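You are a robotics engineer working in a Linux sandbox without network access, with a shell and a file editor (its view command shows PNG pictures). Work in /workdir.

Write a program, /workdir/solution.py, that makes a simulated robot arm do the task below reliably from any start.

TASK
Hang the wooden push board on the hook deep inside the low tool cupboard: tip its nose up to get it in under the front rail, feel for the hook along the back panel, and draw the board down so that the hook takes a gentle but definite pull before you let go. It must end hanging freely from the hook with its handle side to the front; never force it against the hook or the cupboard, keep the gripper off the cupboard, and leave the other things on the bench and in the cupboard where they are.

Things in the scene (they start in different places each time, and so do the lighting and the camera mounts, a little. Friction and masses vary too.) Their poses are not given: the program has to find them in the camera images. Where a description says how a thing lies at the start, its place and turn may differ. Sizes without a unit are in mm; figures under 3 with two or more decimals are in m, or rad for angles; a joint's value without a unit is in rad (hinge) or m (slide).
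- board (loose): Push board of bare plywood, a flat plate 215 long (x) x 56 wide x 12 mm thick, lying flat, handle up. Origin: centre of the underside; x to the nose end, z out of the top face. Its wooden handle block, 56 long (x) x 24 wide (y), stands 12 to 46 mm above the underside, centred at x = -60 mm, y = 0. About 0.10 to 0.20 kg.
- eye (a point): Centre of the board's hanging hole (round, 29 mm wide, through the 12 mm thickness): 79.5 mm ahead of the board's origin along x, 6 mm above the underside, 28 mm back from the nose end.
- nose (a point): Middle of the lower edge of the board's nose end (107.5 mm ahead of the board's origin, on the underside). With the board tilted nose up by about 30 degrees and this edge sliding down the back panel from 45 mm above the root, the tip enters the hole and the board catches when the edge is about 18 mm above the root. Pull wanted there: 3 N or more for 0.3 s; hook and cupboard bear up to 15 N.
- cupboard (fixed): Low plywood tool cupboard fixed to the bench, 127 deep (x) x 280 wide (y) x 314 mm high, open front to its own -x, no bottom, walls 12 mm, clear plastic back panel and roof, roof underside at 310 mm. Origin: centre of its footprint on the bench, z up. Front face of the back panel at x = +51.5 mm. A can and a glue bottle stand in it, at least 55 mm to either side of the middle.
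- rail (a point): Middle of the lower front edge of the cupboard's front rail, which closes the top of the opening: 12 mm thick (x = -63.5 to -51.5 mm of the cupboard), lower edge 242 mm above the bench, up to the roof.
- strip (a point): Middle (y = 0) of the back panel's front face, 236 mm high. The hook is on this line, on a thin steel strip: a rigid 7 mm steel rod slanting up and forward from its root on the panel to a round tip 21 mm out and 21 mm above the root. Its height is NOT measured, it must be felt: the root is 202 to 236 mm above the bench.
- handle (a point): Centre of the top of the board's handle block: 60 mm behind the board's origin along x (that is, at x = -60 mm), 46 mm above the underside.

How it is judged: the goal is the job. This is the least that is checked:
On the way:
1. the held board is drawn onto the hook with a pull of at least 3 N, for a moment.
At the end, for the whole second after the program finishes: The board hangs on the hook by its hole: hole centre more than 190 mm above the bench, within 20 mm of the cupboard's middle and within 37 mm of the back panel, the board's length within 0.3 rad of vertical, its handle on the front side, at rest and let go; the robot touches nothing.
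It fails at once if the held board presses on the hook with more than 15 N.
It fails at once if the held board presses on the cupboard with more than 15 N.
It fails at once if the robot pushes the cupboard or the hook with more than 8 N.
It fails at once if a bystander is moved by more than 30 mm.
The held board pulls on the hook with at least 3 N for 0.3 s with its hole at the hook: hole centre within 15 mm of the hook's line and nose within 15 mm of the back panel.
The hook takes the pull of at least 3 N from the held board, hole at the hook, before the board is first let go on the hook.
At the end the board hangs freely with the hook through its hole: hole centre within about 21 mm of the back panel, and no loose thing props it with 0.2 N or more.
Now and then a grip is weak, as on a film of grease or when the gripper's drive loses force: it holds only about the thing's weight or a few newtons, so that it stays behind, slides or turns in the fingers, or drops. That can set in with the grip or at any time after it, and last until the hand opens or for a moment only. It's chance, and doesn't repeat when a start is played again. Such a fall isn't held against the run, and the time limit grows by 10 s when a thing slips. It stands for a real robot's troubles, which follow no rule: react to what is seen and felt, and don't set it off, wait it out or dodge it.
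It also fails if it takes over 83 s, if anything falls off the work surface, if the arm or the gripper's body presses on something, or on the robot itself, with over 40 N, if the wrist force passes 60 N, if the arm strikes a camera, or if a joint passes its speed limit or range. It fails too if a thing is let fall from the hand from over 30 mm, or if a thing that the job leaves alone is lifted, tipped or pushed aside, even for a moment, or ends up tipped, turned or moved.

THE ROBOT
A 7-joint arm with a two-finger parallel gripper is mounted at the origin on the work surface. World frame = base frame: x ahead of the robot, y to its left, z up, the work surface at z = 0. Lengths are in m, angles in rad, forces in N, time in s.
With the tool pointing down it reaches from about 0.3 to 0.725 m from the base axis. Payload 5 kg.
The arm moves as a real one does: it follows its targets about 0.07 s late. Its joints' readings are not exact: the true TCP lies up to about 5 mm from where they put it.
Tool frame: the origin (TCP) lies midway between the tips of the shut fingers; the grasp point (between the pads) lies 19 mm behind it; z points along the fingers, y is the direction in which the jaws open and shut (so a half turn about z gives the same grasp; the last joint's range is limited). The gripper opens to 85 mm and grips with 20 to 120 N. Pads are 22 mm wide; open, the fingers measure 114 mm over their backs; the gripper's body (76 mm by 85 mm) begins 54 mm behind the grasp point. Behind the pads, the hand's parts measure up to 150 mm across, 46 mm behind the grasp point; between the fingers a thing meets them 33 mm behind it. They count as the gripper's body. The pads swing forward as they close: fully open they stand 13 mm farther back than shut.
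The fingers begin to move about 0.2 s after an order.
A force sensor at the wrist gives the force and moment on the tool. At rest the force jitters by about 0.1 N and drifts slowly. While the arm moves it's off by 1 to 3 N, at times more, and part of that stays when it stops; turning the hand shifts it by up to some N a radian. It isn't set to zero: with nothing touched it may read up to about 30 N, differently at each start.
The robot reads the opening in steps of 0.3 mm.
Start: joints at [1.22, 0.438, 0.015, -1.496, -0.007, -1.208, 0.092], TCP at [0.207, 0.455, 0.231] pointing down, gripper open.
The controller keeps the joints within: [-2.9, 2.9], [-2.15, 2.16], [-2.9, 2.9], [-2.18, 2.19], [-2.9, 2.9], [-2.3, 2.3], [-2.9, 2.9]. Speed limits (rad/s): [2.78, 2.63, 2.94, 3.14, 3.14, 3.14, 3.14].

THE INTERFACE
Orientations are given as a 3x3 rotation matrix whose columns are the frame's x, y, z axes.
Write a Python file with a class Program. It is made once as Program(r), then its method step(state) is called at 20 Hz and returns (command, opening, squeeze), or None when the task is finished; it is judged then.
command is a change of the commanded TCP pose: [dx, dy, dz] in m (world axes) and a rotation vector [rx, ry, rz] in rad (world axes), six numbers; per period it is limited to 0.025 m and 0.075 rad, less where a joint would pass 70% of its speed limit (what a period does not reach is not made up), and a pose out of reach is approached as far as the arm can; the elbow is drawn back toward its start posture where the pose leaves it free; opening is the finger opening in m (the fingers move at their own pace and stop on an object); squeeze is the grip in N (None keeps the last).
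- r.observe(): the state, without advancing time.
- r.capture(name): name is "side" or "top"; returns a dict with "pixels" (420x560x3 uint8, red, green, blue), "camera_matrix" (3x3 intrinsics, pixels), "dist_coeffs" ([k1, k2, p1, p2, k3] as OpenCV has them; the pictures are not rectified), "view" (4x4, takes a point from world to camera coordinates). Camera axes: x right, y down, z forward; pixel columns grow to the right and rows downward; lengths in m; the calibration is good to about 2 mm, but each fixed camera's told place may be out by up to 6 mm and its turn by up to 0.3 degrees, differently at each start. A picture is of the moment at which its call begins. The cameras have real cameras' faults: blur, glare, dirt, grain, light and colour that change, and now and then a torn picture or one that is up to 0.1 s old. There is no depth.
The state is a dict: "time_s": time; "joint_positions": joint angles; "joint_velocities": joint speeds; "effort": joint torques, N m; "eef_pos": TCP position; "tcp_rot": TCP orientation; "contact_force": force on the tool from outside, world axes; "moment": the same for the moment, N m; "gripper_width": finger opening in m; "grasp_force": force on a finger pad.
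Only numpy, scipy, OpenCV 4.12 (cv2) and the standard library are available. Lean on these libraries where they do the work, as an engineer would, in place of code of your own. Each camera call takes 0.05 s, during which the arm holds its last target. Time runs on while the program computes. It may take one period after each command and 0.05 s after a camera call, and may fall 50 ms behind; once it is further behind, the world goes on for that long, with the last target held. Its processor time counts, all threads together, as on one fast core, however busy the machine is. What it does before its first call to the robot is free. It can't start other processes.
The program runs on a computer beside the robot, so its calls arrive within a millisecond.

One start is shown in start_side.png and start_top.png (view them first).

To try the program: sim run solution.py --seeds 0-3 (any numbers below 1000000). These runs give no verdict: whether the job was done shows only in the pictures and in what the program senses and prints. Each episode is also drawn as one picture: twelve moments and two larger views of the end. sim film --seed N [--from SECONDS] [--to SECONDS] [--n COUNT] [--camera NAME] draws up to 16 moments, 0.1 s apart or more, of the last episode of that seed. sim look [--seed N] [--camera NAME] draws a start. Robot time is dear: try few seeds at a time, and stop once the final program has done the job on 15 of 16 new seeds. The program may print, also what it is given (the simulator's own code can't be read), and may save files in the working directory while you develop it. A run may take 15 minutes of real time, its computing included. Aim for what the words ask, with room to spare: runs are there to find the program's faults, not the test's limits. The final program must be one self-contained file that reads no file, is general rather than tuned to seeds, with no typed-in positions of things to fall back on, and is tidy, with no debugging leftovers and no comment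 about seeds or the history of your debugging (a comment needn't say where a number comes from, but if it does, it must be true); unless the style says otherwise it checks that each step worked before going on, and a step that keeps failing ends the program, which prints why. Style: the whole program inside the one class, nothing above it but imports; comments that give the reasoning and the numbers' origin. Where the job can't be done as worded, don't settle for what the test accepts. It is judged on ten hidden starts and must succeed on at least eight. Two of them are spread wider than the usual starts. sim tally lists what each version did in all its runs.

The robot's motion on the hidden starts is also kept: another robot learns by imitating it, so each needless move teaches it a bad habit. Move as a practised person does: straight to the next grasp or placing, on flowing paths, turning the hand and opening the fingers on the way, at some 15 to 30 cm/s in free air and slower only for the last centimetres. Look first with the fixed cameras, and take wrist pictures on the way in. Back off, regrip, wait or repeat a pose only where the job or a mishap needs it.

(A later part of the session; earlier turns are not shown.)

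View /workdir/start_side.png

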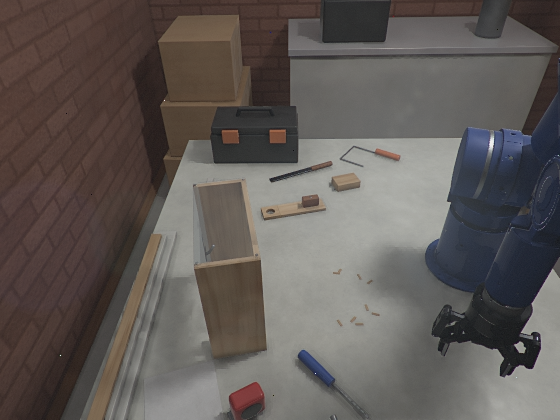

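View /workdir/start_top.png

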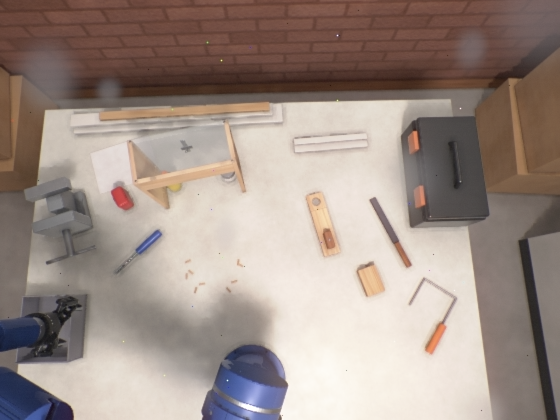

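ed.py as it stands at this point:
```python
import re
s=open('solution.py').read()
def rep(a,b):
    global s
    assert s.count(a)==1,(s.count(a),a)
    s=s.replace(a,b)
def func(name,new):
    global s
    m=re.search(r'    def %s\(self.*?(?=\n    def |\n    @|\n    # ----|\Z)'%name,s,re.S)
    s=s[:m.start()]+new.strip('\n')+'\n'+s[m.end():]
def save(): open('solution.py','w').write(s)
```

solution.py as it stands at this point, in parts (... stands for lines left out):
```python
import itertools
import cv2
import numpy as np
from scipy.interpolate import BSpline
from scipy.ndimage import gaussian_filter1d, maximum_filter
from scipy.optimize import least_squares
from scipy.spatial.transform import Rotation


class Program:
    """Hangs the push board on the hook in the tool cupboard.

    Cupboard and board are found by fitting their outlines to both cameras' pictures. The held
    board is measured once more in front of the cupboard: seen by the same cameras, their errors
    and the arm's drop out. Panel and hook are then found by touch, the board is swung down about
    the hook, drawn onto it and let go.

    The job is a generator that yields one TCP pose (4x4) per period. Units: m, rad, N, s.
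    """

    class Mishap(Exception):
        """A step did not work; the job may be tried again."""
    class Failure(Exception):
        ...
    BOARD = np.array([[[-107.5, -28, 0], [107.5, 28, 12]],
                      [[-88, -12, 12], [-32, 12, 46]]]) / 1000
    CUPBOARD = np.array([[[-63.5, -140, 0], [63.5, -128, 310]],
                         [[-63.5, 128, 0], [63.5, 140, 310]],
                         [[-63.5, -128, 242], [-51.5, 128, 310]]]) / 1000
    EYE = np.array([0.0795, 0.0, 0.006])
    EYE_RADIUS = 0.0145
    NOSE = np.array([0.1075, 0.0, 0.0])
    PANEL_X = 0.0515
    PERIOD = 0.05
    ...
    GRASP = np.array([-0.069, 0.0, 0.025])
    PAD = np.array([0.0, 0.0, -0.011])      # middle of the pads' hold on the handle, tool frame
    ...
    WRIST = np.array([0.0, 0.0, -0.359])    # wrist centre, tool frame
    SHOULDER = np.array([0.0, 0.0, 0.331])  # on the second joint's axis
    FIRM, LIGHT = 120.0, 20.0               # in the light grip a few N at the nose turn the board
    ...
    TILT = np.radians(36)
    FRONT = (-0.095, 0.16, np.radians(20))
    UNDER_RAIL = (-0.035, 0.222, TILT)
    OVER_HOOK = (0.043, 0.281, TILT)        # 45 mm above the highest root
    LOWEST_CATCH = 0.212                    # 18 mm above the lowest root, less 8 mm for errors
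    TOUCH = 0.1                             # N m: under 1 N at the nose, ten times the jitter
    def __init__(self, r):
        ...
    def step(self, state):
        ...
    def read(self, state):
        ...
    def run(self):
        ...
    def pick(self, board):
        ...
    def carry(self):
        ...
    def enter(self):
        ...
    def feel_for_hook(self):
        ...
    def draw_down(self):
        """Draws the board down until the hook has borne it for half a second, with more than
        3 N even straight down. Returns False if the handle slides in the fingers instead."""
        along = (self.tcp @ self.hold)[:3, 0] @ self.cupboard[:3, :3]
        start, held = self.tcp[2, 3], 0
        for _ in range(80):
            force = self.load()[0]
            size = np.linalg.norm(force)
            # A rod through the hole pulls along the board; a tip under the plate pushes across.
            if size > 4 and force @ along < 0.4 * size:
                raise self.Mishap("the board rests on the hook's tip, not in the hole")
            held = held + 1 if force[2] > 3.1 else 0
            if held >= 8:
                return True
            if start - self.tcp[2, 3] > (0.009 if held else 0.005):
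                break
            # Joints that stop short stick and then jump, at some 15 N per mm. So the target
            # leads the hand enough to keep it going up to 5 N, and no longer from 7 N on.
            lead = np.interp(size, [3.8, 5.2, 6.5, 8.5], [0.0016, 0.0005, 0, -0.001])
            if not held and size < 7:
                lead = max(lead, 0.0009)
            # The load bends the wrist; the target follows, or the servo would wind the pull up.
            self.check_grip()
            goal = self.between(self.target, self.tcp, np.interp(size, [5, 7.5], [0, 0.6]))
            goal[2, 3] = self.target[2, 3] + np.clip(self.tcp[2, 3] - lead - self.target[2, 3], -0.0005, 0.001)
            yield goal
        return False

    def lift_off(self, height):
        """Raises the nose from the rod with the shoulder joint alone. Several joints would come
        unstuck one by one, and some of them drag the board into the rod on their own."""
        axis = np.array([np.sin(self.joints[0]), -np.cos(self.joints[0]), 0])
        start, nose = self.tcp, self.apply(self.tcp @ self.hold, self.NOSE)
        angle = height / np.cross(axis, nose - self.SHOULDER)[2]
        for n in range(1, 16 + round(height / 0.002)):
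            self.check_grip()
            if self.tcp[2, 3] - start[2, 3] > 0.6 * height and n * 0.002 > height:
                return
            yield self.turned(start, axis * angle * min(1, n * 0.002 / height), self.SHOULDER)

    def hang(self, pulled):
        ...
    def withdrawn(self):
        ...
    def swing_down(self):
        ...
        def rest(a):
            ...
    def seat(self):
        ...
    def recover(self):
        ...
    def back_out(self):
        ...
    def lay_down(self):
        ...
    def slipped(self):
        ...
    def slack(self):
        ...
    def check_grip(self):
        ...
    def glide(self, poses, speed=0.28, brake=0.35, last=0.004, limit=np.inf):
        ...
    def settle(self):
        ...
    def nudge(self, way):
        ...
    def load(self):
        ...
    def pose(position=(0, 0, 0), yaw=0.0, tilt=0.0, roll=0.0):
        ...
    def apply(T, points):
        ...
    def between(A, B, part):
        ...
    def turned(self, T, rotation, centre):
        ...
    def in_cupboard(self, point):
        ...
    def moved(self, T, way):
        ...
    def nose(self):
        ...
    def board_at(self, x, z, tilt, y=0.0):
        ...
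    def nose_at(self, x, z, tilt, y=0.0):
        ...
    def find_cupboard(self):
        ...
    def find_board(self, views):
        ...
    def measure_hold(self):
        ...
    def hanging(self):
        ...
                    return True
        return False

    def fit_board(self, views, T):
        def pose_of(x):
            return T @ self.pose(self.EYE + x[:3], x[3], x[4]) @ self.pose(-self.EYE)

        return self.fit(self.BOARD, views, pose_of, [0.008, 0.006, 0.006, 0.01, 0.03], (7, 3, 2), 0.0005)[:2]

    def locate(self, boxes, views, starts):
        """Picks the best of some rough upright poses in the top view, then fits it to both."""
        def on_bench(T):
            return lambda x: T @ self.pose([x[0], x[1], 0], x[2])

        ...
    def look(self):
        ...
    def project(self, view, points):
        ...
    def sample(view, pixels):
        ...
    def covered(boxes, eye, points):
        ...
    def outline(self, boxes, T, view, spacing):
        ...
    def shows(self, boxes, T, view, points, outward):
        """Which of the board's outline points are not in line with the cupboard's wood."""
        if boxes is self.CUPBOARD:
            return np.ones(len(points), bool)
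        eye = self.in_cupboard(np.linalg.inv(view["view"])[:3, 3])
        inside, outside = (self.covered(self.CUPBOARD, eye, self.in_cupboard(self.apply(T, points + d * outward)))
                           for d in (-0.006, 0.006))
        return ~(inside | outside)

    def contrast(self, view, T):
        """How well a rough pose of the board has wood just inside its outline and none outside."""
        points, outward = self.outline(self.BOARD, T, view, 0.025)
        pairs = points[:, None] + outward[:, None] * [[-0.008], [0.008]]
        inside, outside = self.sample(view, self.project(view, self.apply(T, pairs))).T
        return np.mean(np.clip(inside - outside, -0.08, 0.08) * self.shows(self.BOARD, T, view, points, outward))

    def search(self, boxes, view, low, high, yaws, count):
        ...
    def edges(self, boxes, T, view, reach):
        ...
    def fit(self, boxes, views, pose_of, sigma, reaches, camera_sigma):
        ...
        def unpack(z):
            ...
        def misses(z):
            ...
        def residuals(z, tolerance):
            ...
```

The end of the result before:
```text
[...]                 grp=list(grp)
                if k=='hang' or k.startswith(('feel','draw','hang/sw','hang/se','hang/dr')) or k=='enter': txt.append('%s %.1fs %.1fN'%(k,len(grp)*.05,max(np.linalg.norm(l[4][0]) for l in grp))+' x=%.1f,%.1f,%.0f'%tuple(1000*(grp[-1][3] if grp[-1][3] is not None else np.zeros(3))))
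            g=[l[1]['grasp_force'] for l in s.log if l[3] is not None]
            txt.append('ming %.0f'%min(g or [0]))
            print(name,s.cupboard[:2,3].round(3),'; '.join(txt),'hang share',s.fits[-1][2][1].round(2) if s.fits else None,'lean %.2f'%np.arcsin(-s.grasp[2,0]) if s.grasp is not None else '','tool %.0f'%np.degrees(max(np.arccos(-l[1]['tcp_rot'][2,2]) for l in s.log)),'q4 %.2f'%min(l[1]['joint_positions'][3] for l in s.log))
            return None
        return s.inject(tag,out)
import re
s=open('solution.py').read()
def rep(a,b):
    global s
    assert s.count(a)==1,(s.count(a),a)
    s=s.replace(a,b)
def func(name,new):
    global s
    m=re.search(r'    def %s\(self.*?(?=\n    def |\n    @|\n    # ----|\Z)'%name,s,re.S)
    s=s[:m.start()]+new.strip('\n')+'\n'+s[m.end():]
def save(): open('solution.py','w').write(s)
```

```bash
cd /workdir && cat > p12.py <<'E'
from ed import *
import ed
rep('''Panel and hook are then found by touch, the board is swung down about
    the hook, drawn onto it and let go.''','''Panel and hook are then found by touch, and the board is drawn onto
    the hook, swung down about it and let go.''')
rep('''until the hook has borne it for half a second, with more than
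        3 N even straight down. Returns False if the handle slides in the fingers instead."""''','''until the hook has borne more than 3 N, even counting only the
        vertical part, for 0.4 s. Returns False if the handle slides in the fingers instead."""''')
rep("and no longer from 7 N on.","and no longer from 6.5 N on.")
rep('''            # The load bends the wrist; the target follows, or the servo would wind the pull up.
            self.check_grip()
''','''            self.check_grip()
            # The load bends the wrist; the target follows, or the servo would wind the pull up.
''')
rep('''            goal[2, 3] = self.target[2, 3] + np.clip(self.tcp[2, 3] - lead - self.target[2, 3], -0.0005, 0.001)
''','''            rise = np.clip(self.tcp[2, 3] - lead - self.target[2, 3], -0.0005, 0.001)
            goal[2, 3] = self.target[2, 3] + rise
''')
rep('''        inside, outside = (self.covered(self.CUPBOARD, eye, self.in_cupboard(self.apply(T, points + d * outward)))
                           for d in (-0.006, 0.006))
''','''        T = np.linalg.inv(self.cupboard) @ T
        inside, outside = (self.covered(self.CUPBOARD, eye, self.apply(T, points + d * outward))
                           for d in (-0.006, 0.006))
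''')
rep('''        return np.mean(np.clip(inside - outside, -0.08, 0.08) * self.shows(self.BOARD, T, view, points, outward))
''','''        shown = self.shows(self.BOARD, T, view, points, outward)
        return np.mean(np.clip(inside - outside, -0.08, 0.08) * shown)
''')
rep('''        return self.fit(self.BOARD, views, pose_of, [0.008, 0.006, 0.006, 0.01, 0.03], (7, 3, 2), 0.0005)[:2]
''','''        sigma = [0.008, 0.006, 0.006, 0.01, 0.03]
        return self.fit(self.BOARD, views, pose_of, sigma, (7, 3, 2), 0.0005)[:2]
''')
save()
E
python3 p12.py && awk 'length>106' solution.py; python3 -m pyflakes solution.py 2>&1 | head; cat solution.py devtail.py > dev.py; sim run dev.py --seeds 100-103 | grep -v picture
```

```text
            return [((self.project(view, self.apply(T, points) + extra[:3]) - at) * normal).sum(1) + extra[3]
seed 100: ran (20.07 s, 0.23 s of it while the program computed)
  peaks (forces smoothed over 0.04 s; joint_speed as a share of its limit): {'wrist_N': 9.04, 'joint_speed': 0.36}
  printed:
    board [ 0.473 -0.28 ] -0.02
    hold [-2.5 -2.2  0.8] [-0.     0.015  0.011] [0.92 0.88] t=7.8
    Done: the board hangs on the hook.
    data/r_6b8f5.pkl [0.651 0.193] enter 3.2s 3.3N x=52.4,0.3,282; feel_ 2.6s 0.9N x=49.4,0.7,252; draw_ 0.5s 5.5N x=50.0,1.0,250; hang/swing/lift_ 0.7s 10.2N x=49.7,2.5,255; hang/swing 2.2s 1.1N x=47.8,0.0,266; hang 0.4s 1.7N x=0.0,0.0,0; ming 23 hang share [0.84] lean 0.45 tool 47 q4 -1.88
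seed 101: ran (19.59 s, 0.44 s of it while the program computed)
  peaks (forces smoothed over 0.04 s; joint_speed as a share of its limit): {'wrist_N': 7.43, 'joint_speed': 0.4}
  printed:
    board [ 0.521 -0.325] -0.41
    hold [-3.1  0.7 -0.6] [-0.     0.031  0.013] [0.9  0.96] t=8.1
    Done: the board hangs on the hook.
    data/r_1ba1c.pkl [0.654 0.133] enter 3.0s 2.6N x=50.7,-0.2,282; feel_ 2.1s 1.5N x=47.8,0.3,258; draw_ 0.6s 6.9N x=48.4,0.4,257; hang/swing/lift_ 0.6s 8.0N x=48.3,0.9,261; hang/swing 2.2s 1.0N x=47.8,1.7,276; hang 0.4s 2.3N x=0.0,0.0,0; ming 23 hang share [0.79] lean 0.45 tool 48 q4 -2.00
seed 102: ran (18.84 s, 0.54 s of it while the program computed)
  peaks (forces smoothed over 0.04 s; joint_speed as a share of its limit): {'wrist_N': 6.46, 'joint_speed': 0.38}
  printed:
    board [ 0.533 -0.195] -0.38
    hold [-1.6  1.4  0.4] [ 0.    -0.001  0.003] [0.93 0.93] t=7.5
    Done: the board hangs on the hook.
    data/r_dffee.pkl [0.613 0.153] enter 2.9s 2.8N x=50.2,-0.0,282; feel_ 2.1s 0.6N x=47.1,0.3,258; draw_ 0.5s 6.3N x=47.7,0.3,257; hang/swing/lift_ 0.6s 7.4N x=47.5,1.0,262; hang/swing 2.2s 1.2N x=46.7,1.6,274; hang 0.4s 1.7N x=0.0,0.0,0; ming 22 hang share [0.89] lean 0.45 tool 46 q4 -2.00
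seed 103: ran (21.88 s, 0.28 s of it while the program computed)
  peaks (forces smoothed over 0.04 s; joint_speed as a share of its limit): {'wrist_N': 7.08, 'joint_speed': 0.41}
  printed:
    board [ 0.468 -0.357] -0.47
    hold [ 1.1  8.1 -1.5] [ 0.     0.006 -0.002] [0.84 0.95] t=8.1
    Done: the board hangs on the hook.
    data/r_c035e.pkl [0.631 0.139] enter 3.2s 3.1N x=52.2,0.1,282; feel_ 4.2s 0.9N x=49.3,0.3,233; draw_ 0.6s 7.2N x=49.9,0.4,231; hang/swing/lift_ 0.6s 8.2N x=50.1,1.1,237; hang/swing 2.2s 1.4N x=49.8,0.8,250; hang 0.4s 2.0N x=0.0,0.0,0; ming 20 hang share [0.68] lean 0.45 tool 46 q4 -2.12
4 run
```

```bash
cd /workdir && sim run solution.py --seeds 104-109
```

```text
seed 104: ran (19.89 s, 0.39 s of it while the program computed)
  peaks (forces smoothed over 0.04 s; joint_speed as a share of its limit): {'wrist_N': 7.67, 'joint_speed': 0.38}
  printed:
    Done: the board hangs on the hook.
seed 105: ran (19.37 s, 0.33 s of it while the program computed)
  peaks (forces smoothed over 0.04 s; joint_speed as a share of its limit): {'wrist_N': 9.62, 'joint_speed': 0.37}
  printed:
    Done: the board hangs on the hook.
seed 106: ran (21.13 s, 0.28 s of it while the program computed)
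  peaks (forces smoothed over 0.04 s; joint_speed as a share of its limit): {'wrist_N': 7.08, 'joint_speed': 0.39}
  printed:
    Done: the board hangs on the hook.
seed 107: ran (20.47 s, 0.42 s of it while the program computed)
  peaks (forces smoothed over 0.04 s; joint_speed as a share of its limit): {'wrist_N': 6.95, 'joint_speed': 0.4}
  printed:
    Done: the board hangs on the hook.
seed 108: ran (20.94 s, 0.29 s of it while the program computed)
  peaks (forces smoothed over 0.04 s; joint_speed as a share of its limit): {'wrist_N': 6.65, 'joint_speed': 0.45}
  printed:
    Done: the board hangs on the hook.
seed 109: ran (21.12 s, 0.28 s of it while the program computed)
  peaks (forces smoothed over 0.04 s; joint_speed as a share of its limit): {'wrist_N': 6.99, 'joint_speed': 0.35}
  printed:
    Done: the board hangs on the hook.
seed 104 drawn, picture: /workdir/pics/film_66_104.png
seed 105 drawn, picture: /workdir/pics/film_66_105.png
seed 106 drawn, picture: /workdir/pics/film_66_106.png
seed 107 drawn, picture: /workdir/pics/film_66_107.png
seed 108 drawn, picture: /workdir/pics/film_66_108.png
seed 109 drawn, picture: /workdir/pics/film_66_109.png
6 run
```

View /workdir/pics/film_66_105.png

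View /workdir/pics/film_66_108.png

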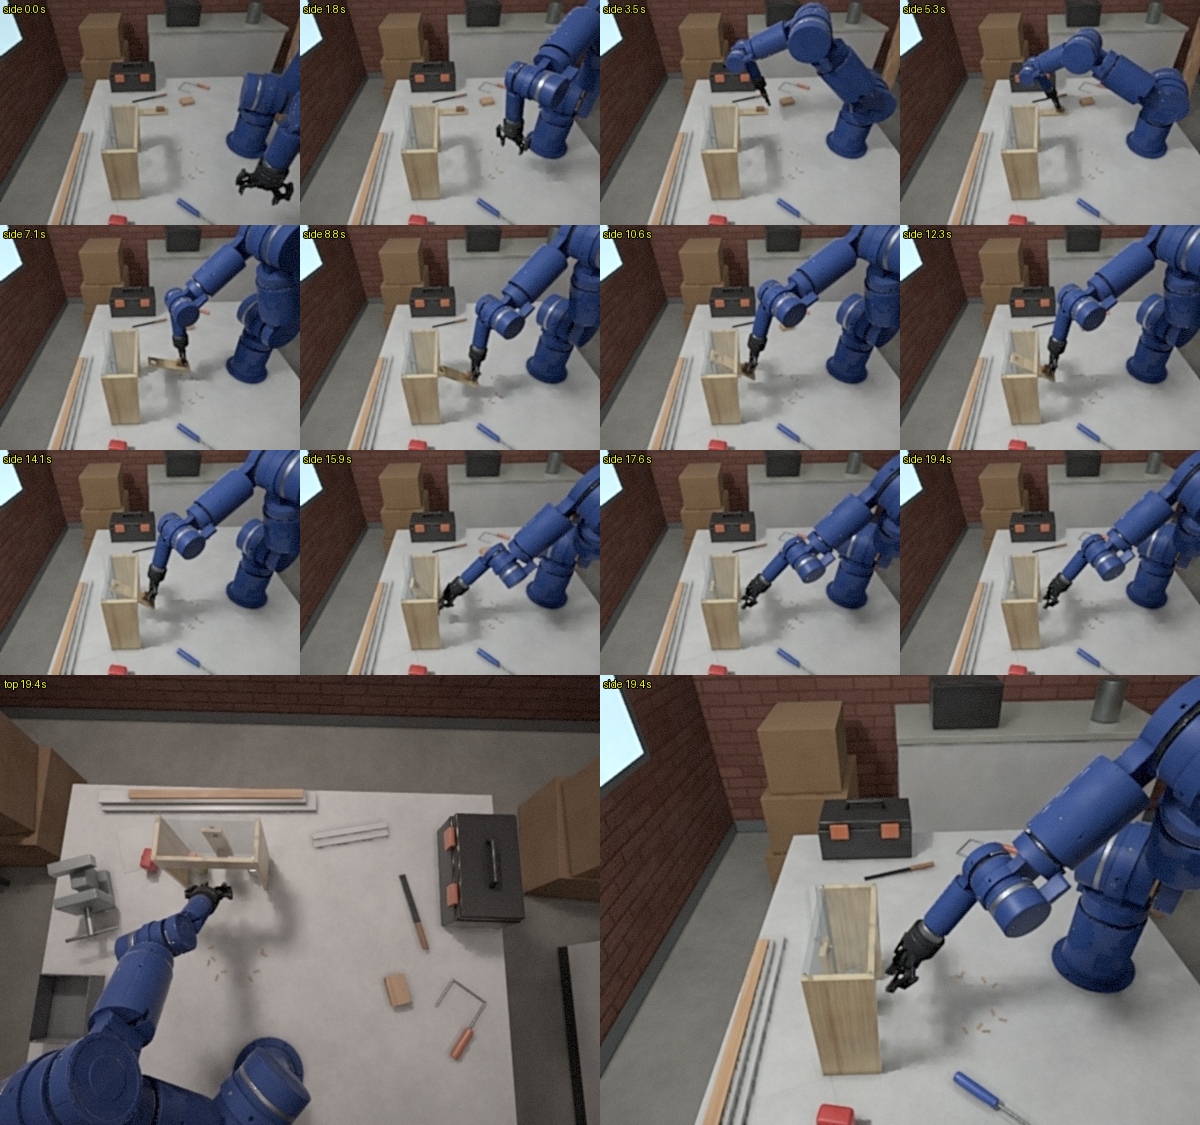

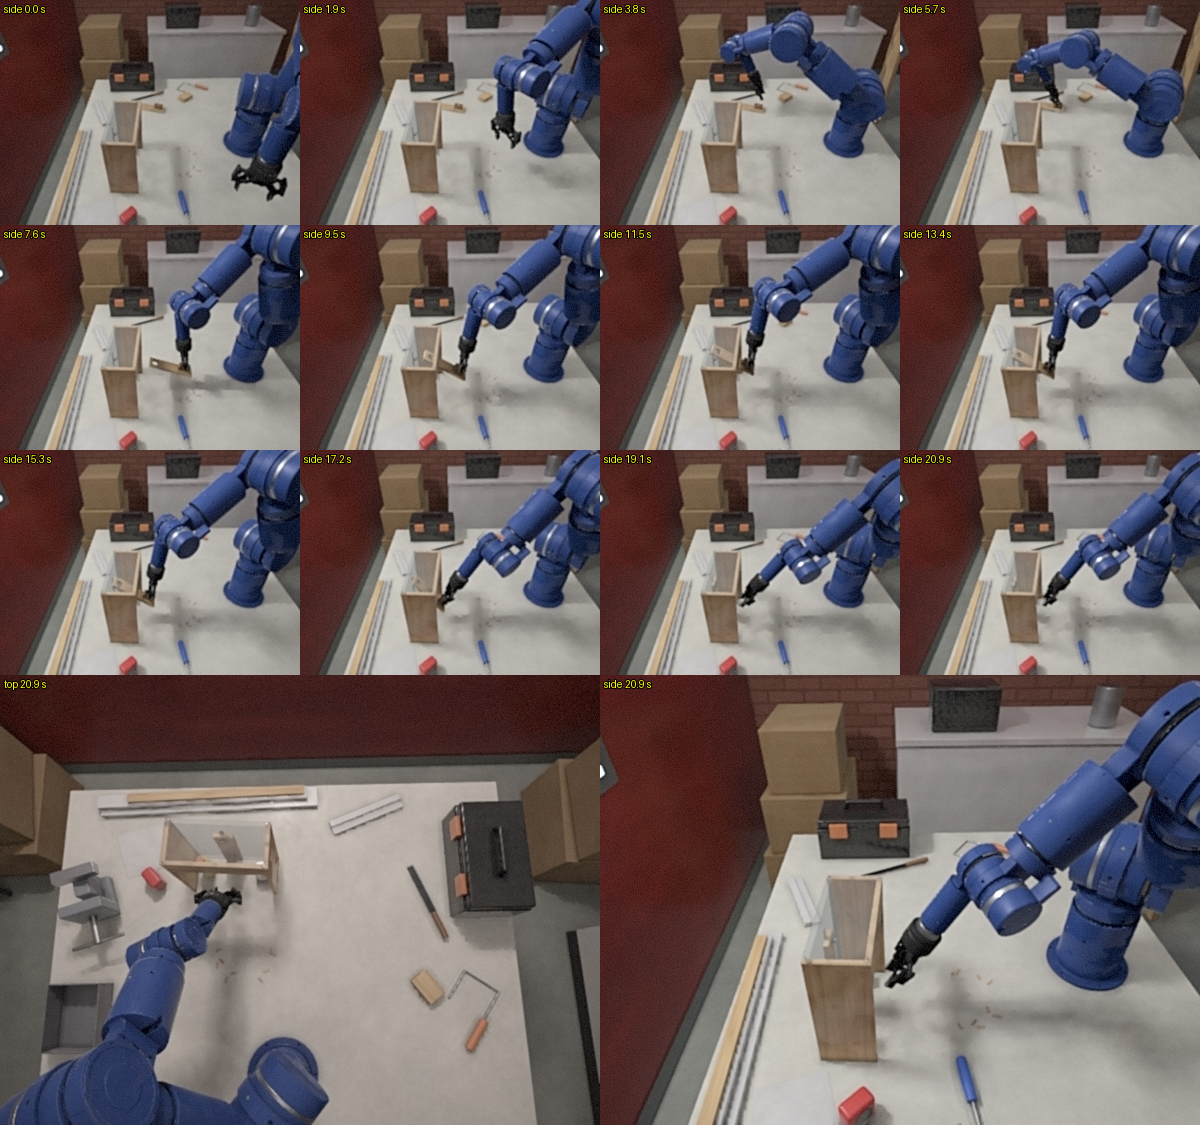

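```bash
cd /workdir && sim run solution.py --seeds 110-114 | grep -v picture; sim run solution.py --seeds 115-119 | grep -v picture; sim tally | tail -30
```

```text
seed 110: ran (21.95 s, 0.8 s of it while the program computed)
  peaks (forces smoothed over 0.04 s; joint_speed as a share of its limit): {'wrist_N': 5.47, 'joint_speed': 0.35}
  printed:
    Done: the board hangs on the hook.
seed 111: ran (19.77 s, 0.67 s of it while the program computed)
  peaks (forces smoothed over 0.04 s; joint_speed as a share of its limit): {'wrist_N': 5.8, 'joint_speed': 0.4}
  printed:
    Done: the board hangs on the hook.
seed 112: ran (20.5 s, 0.4 s of it while the program computed)
  peaks (forces smoothed over 0.04 s; joint_speed as a share of its limit): {'wrist_N': 7.09, 'joint_speed': 0.39}
  printed:
    Done: the board hangs on the hook.
seed 113: stopped at 4.48 s: the arm or the gripper's body pressed on something with over 40 N (arm wrist1 on cupboard_c4) (4.48 s, 0.6 s of it while the program computed)
  peaks (forces smoothed over 0.04 s; joint_speed as a share of its limit): {'wrist_N': 4.73, 'joint_speed': 0.27}
seed 114: stopped at 4.23 s: the arm or the gripper's body pressed on something with over 40 N (arm wrist1 on cupboard_c4) (4.23 s, 0.21 s of it while the program computed)
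  peaks (forces smoothed over 0.04 s; joint_speed as a share of its limit): {'wrist_N': 3.43, 'joint_speed': 0.25}
5 run
seed 115: ran (20.09 s, 0.34 s of it while the program computed)
  peaks (forces smoothed over 0.04 s; joint_speed as a share of its limit): {'wrist_N': 6.01, 'joint_speed': 0.41}
  printed:
    Done: the board hangs on the hook.
seed 116: ran (21.39 s, 0.34 s of it while the program computed)
  peaks (forces smoothed over 0.04 s; joint_speed as a share of its limit): {'wrist_N': 7.9, 'joint_speed': 0.39}
  printed:
    Done: the board hangs on the hook.
seed 117: stopped at 4.42 s: the arm or the gripper's body pressed on something with over 40 N (arm wrist1 on cupboard_c4) (4.42 s, 0.4 s of it while the program computed)
  peaks (forces smoothed over 0.04 s; joint_speed as a share of its limit): {'wrist_N': 3.42, 'joint_speed': 0.23}
seed 118: ran (19.72 s, 0.33 s of it while the program computed)
  peaks (forces smoothed over 0.04 s; joint_speed as a share of its limit): {'wrist_N': 5.0, 'joint_speed': 0.36}
  printed:
    Done: the board hangs on the hook.
seed 119: ran (20.67 s, 0.32 s of it while the program computed)
  peaks (forces smoothed over 0.04 s; joint_speed as a share of its limit): {'wrist_N': 7.16, 'joint_speed': 0.43}
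  printed:
    Done: the board hangs on the hook.
5 run
versions 1-17: 46 runs
version 18, dev.py: 1 runs, on seeds 25; peak wrist force 7 N, highest fall 2 mm, largest shift of a thing to be left alone 0 mm
version 19, dev.py: 1 runs, on seeds 23; peak wrist force 60 N, highest fall 0 mm, largest shift of a thing to be left alone 0 mm
version 20, dev.py: 1 runs, on seeds 24; peak wrist force 12 N, highest fall 0 mm, largest shift of a thing to be left alone 0 mm
version 21, dev.py: 1 runs, on seeds 26; peak wrist force 3 N, highest fall 67 mm, largest shift of a thing to be left alone 1 mm
version 22, dev.py: 1 runs, on seeds 23; peak wrist force 5 N, highest fall 2 mm, largest shift of a thing to be left alone 0 mm
version 23, dev.py: 1 runs, on seeds 24; peak wrist force 7 N, highest fall 2 mm, largest shift of a thing to be left alone 0 mm
version 24, dev.py: 1 runs, on seeds 26; peak wrist force 7 N, highest fall 4 mm, largest shift of a thing to be left alone 0 mm
version 25, dev.py: 1 runs, on seeds 27; peak wrist force 11 N, highest fall 39 mm, largest shift of a thing to be left alone 0 mm
version 26, dev.py: 1 runs, on seeds 25; peak wrist force 7 N, highest fall 2 mm, largest shift of a thing to be left alone 0 mm
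version 27, dev.py: 1 runs, on seeds 20; peak wrist force 2 N, highest fall 4 mm, largest shift of a thing to be left alone 0 mm
version 28, dev.py: 4 runs, on seeds 100-103; peak wrist force 9 N, highest fall 2 mm, largest shift of a thing to be left alone 0 mm
version 29, solution.py as it stands: 16 runs, on seeds 104-119; peak wrist force 10 N, highest fall 6 mm, largest shift of a thing to be left alone 0 mm
```

```bash
cd /workdir && ls pics | tail -14; sim film --seed 113 --from 2.8 --to 4.5 --n 9 --camera top; sim film --seed 114 --from 2.8 --to 4.3 --n 9 --camera side; ls; cat clr.py
```

```text
look_3.png
m_side.png
m_top.png
part_0_24.png
part_1_20.png
part_2_20.png
part_3_22.png
part_4_21.png
part_5_26.png
t0.png
t1.png
z.png
z2.png
z3.png
picture: /workdir/pics/part_6_113.png
picture: /workdir/pics/part_7_114.png
an.py
clr.py
data
dev.py
devtail.py
e1.py
ed.py
grab.py
mk.sh
mont.py
p1.py
p10.py
p11.py
p12.py
p2.py
p3.py
p4.py
p5.py
p6.py
p7.py
p8.py
p9.py
pics
pl.py
sh.py
solution.py
start_side.png
start_top.png
tv.py
tv2.py
tv3.py
vis.py
z.py
import numpy as np
from solution import Program
rng=np.random.default_rng(0);res=[]
def dist(p,P,solid):
    q=p.in_cupboard(P); boxes=[[[-.0635,-.14,0],[.0635,.14,.314]]] if solid else list(p.CUPBOARD)+[[[-.0635,-.14,.31],[.0635,.14,.314]]]
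    return np.min([np.linalg.norm(np.maximum(0,np.maximum(b[0]-q,q-b[1])),axis=1) for b in np.array(boxes)],0)
for it in range(200):
    p=Program(None);r=rng.uniform(.6,.71);a=rng.uniform(-.03,.46)
    p.cupboard=p.pose([r*np.cos(a),r*np.sin(a),0],rng.uniform(-.3,.3))
    B=p.pose([rng.uniform(.42,.58),rng.uniform(-.37,-.18),0],rng.uniform(-.6,.6))
    if dist(p,p.apply(B,[[.11,.03,0],[0,.03,0]]),1).min()<.05: continue
    p.target=p.tcp=p.pose([.207,.455,.231],1.145,0,np.pi);p.wrench=np.zeros((2,3));p.width=.0235;p.pad_force=20;p.unfelt=0
    out=[]
    try:
      for g in (p.pick(B),p.carry()):
        m=[1,1,1,0,0];prev=None
        for T in g:
            v=(T[:3,3]-p.target[:3,3])/.05
            if prev is not None: m[3]=max(m[3],np.linalg.norm(v-prev)/.05)
            prev=v;p.target=p.tcp=T
            m[0]=min(m[0],(dist(p,p.apply(T,[[0,0,-z] for z in np.arange(.07,.33,.02)]+[[0,.035,-.065],[0,-.035,-.065]]),1)-.045).min())
            m[1]=min(m[1],dist(p,p.apply(T,[p.WRIST]),1).min()-.1)
            m[4]=max(m[4],np.linalg.norm(p.apply(T,p.WRIST)-p.SHOULDER))
            if p.hold is not None: m[2]=min(m[2],dist(p,p.apply(T@p.hold,[[x,y,0] for x in(.1075,.05) for y in(-.028,.028)]),0).min())
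        out+=m
      res.append(out+[np.arcsin(-p.grasp[2,0])])
    except p.Failure as e: print(e,B[:2,3])
res=np.array(res);np.set_printoptions(precision=3,suppress=True,linewidth=200)
print(len(res),'hand wrist board acc reach | same carry | lean');print(np.percentile(res,[0,3,10,50,97,100],axis=0))
```

View /workdir/pics/part_6_113.png

View /workdir/pics/part_7_114.png

View /workdir/pics/film_67_113.png

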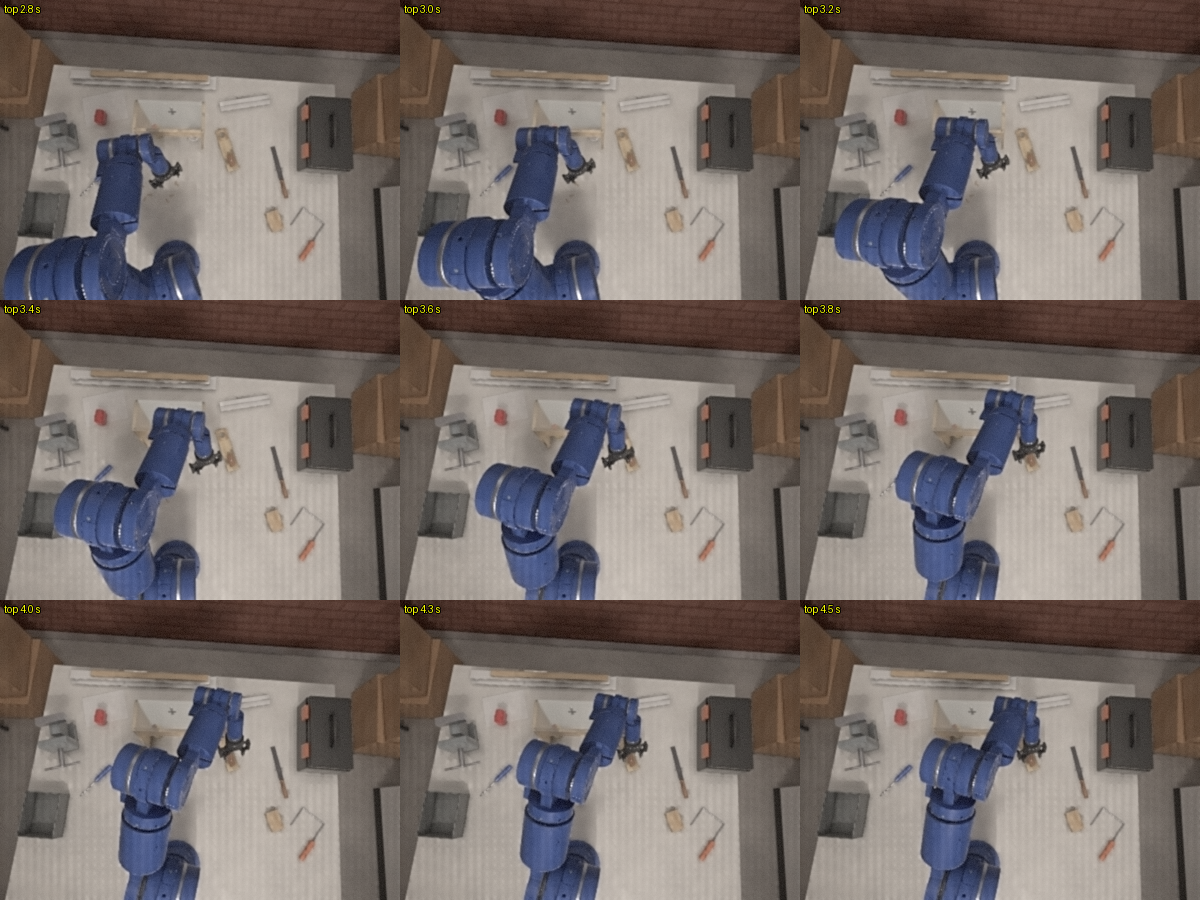

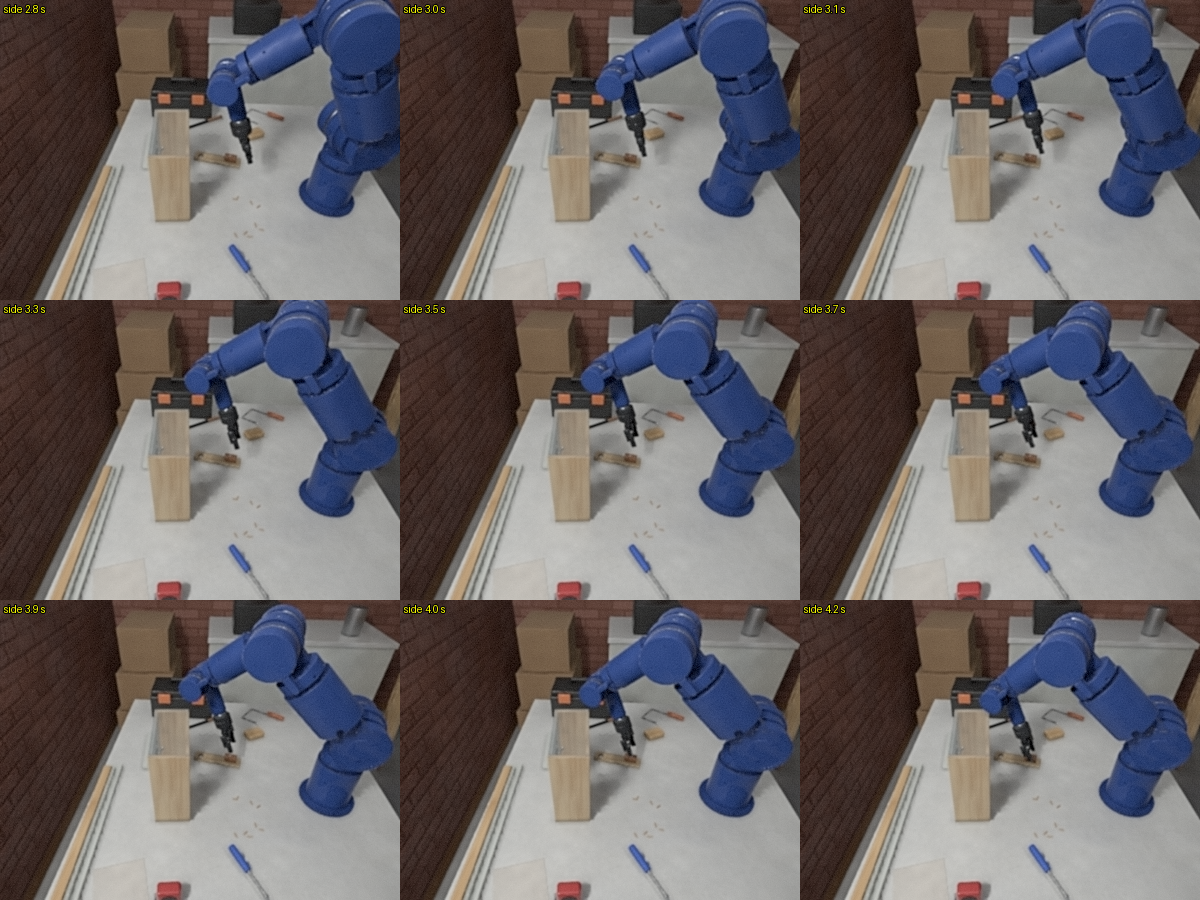

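```text
The path /workdir/pics/film_67_113.png does not exist. Please provide a valid path.
```

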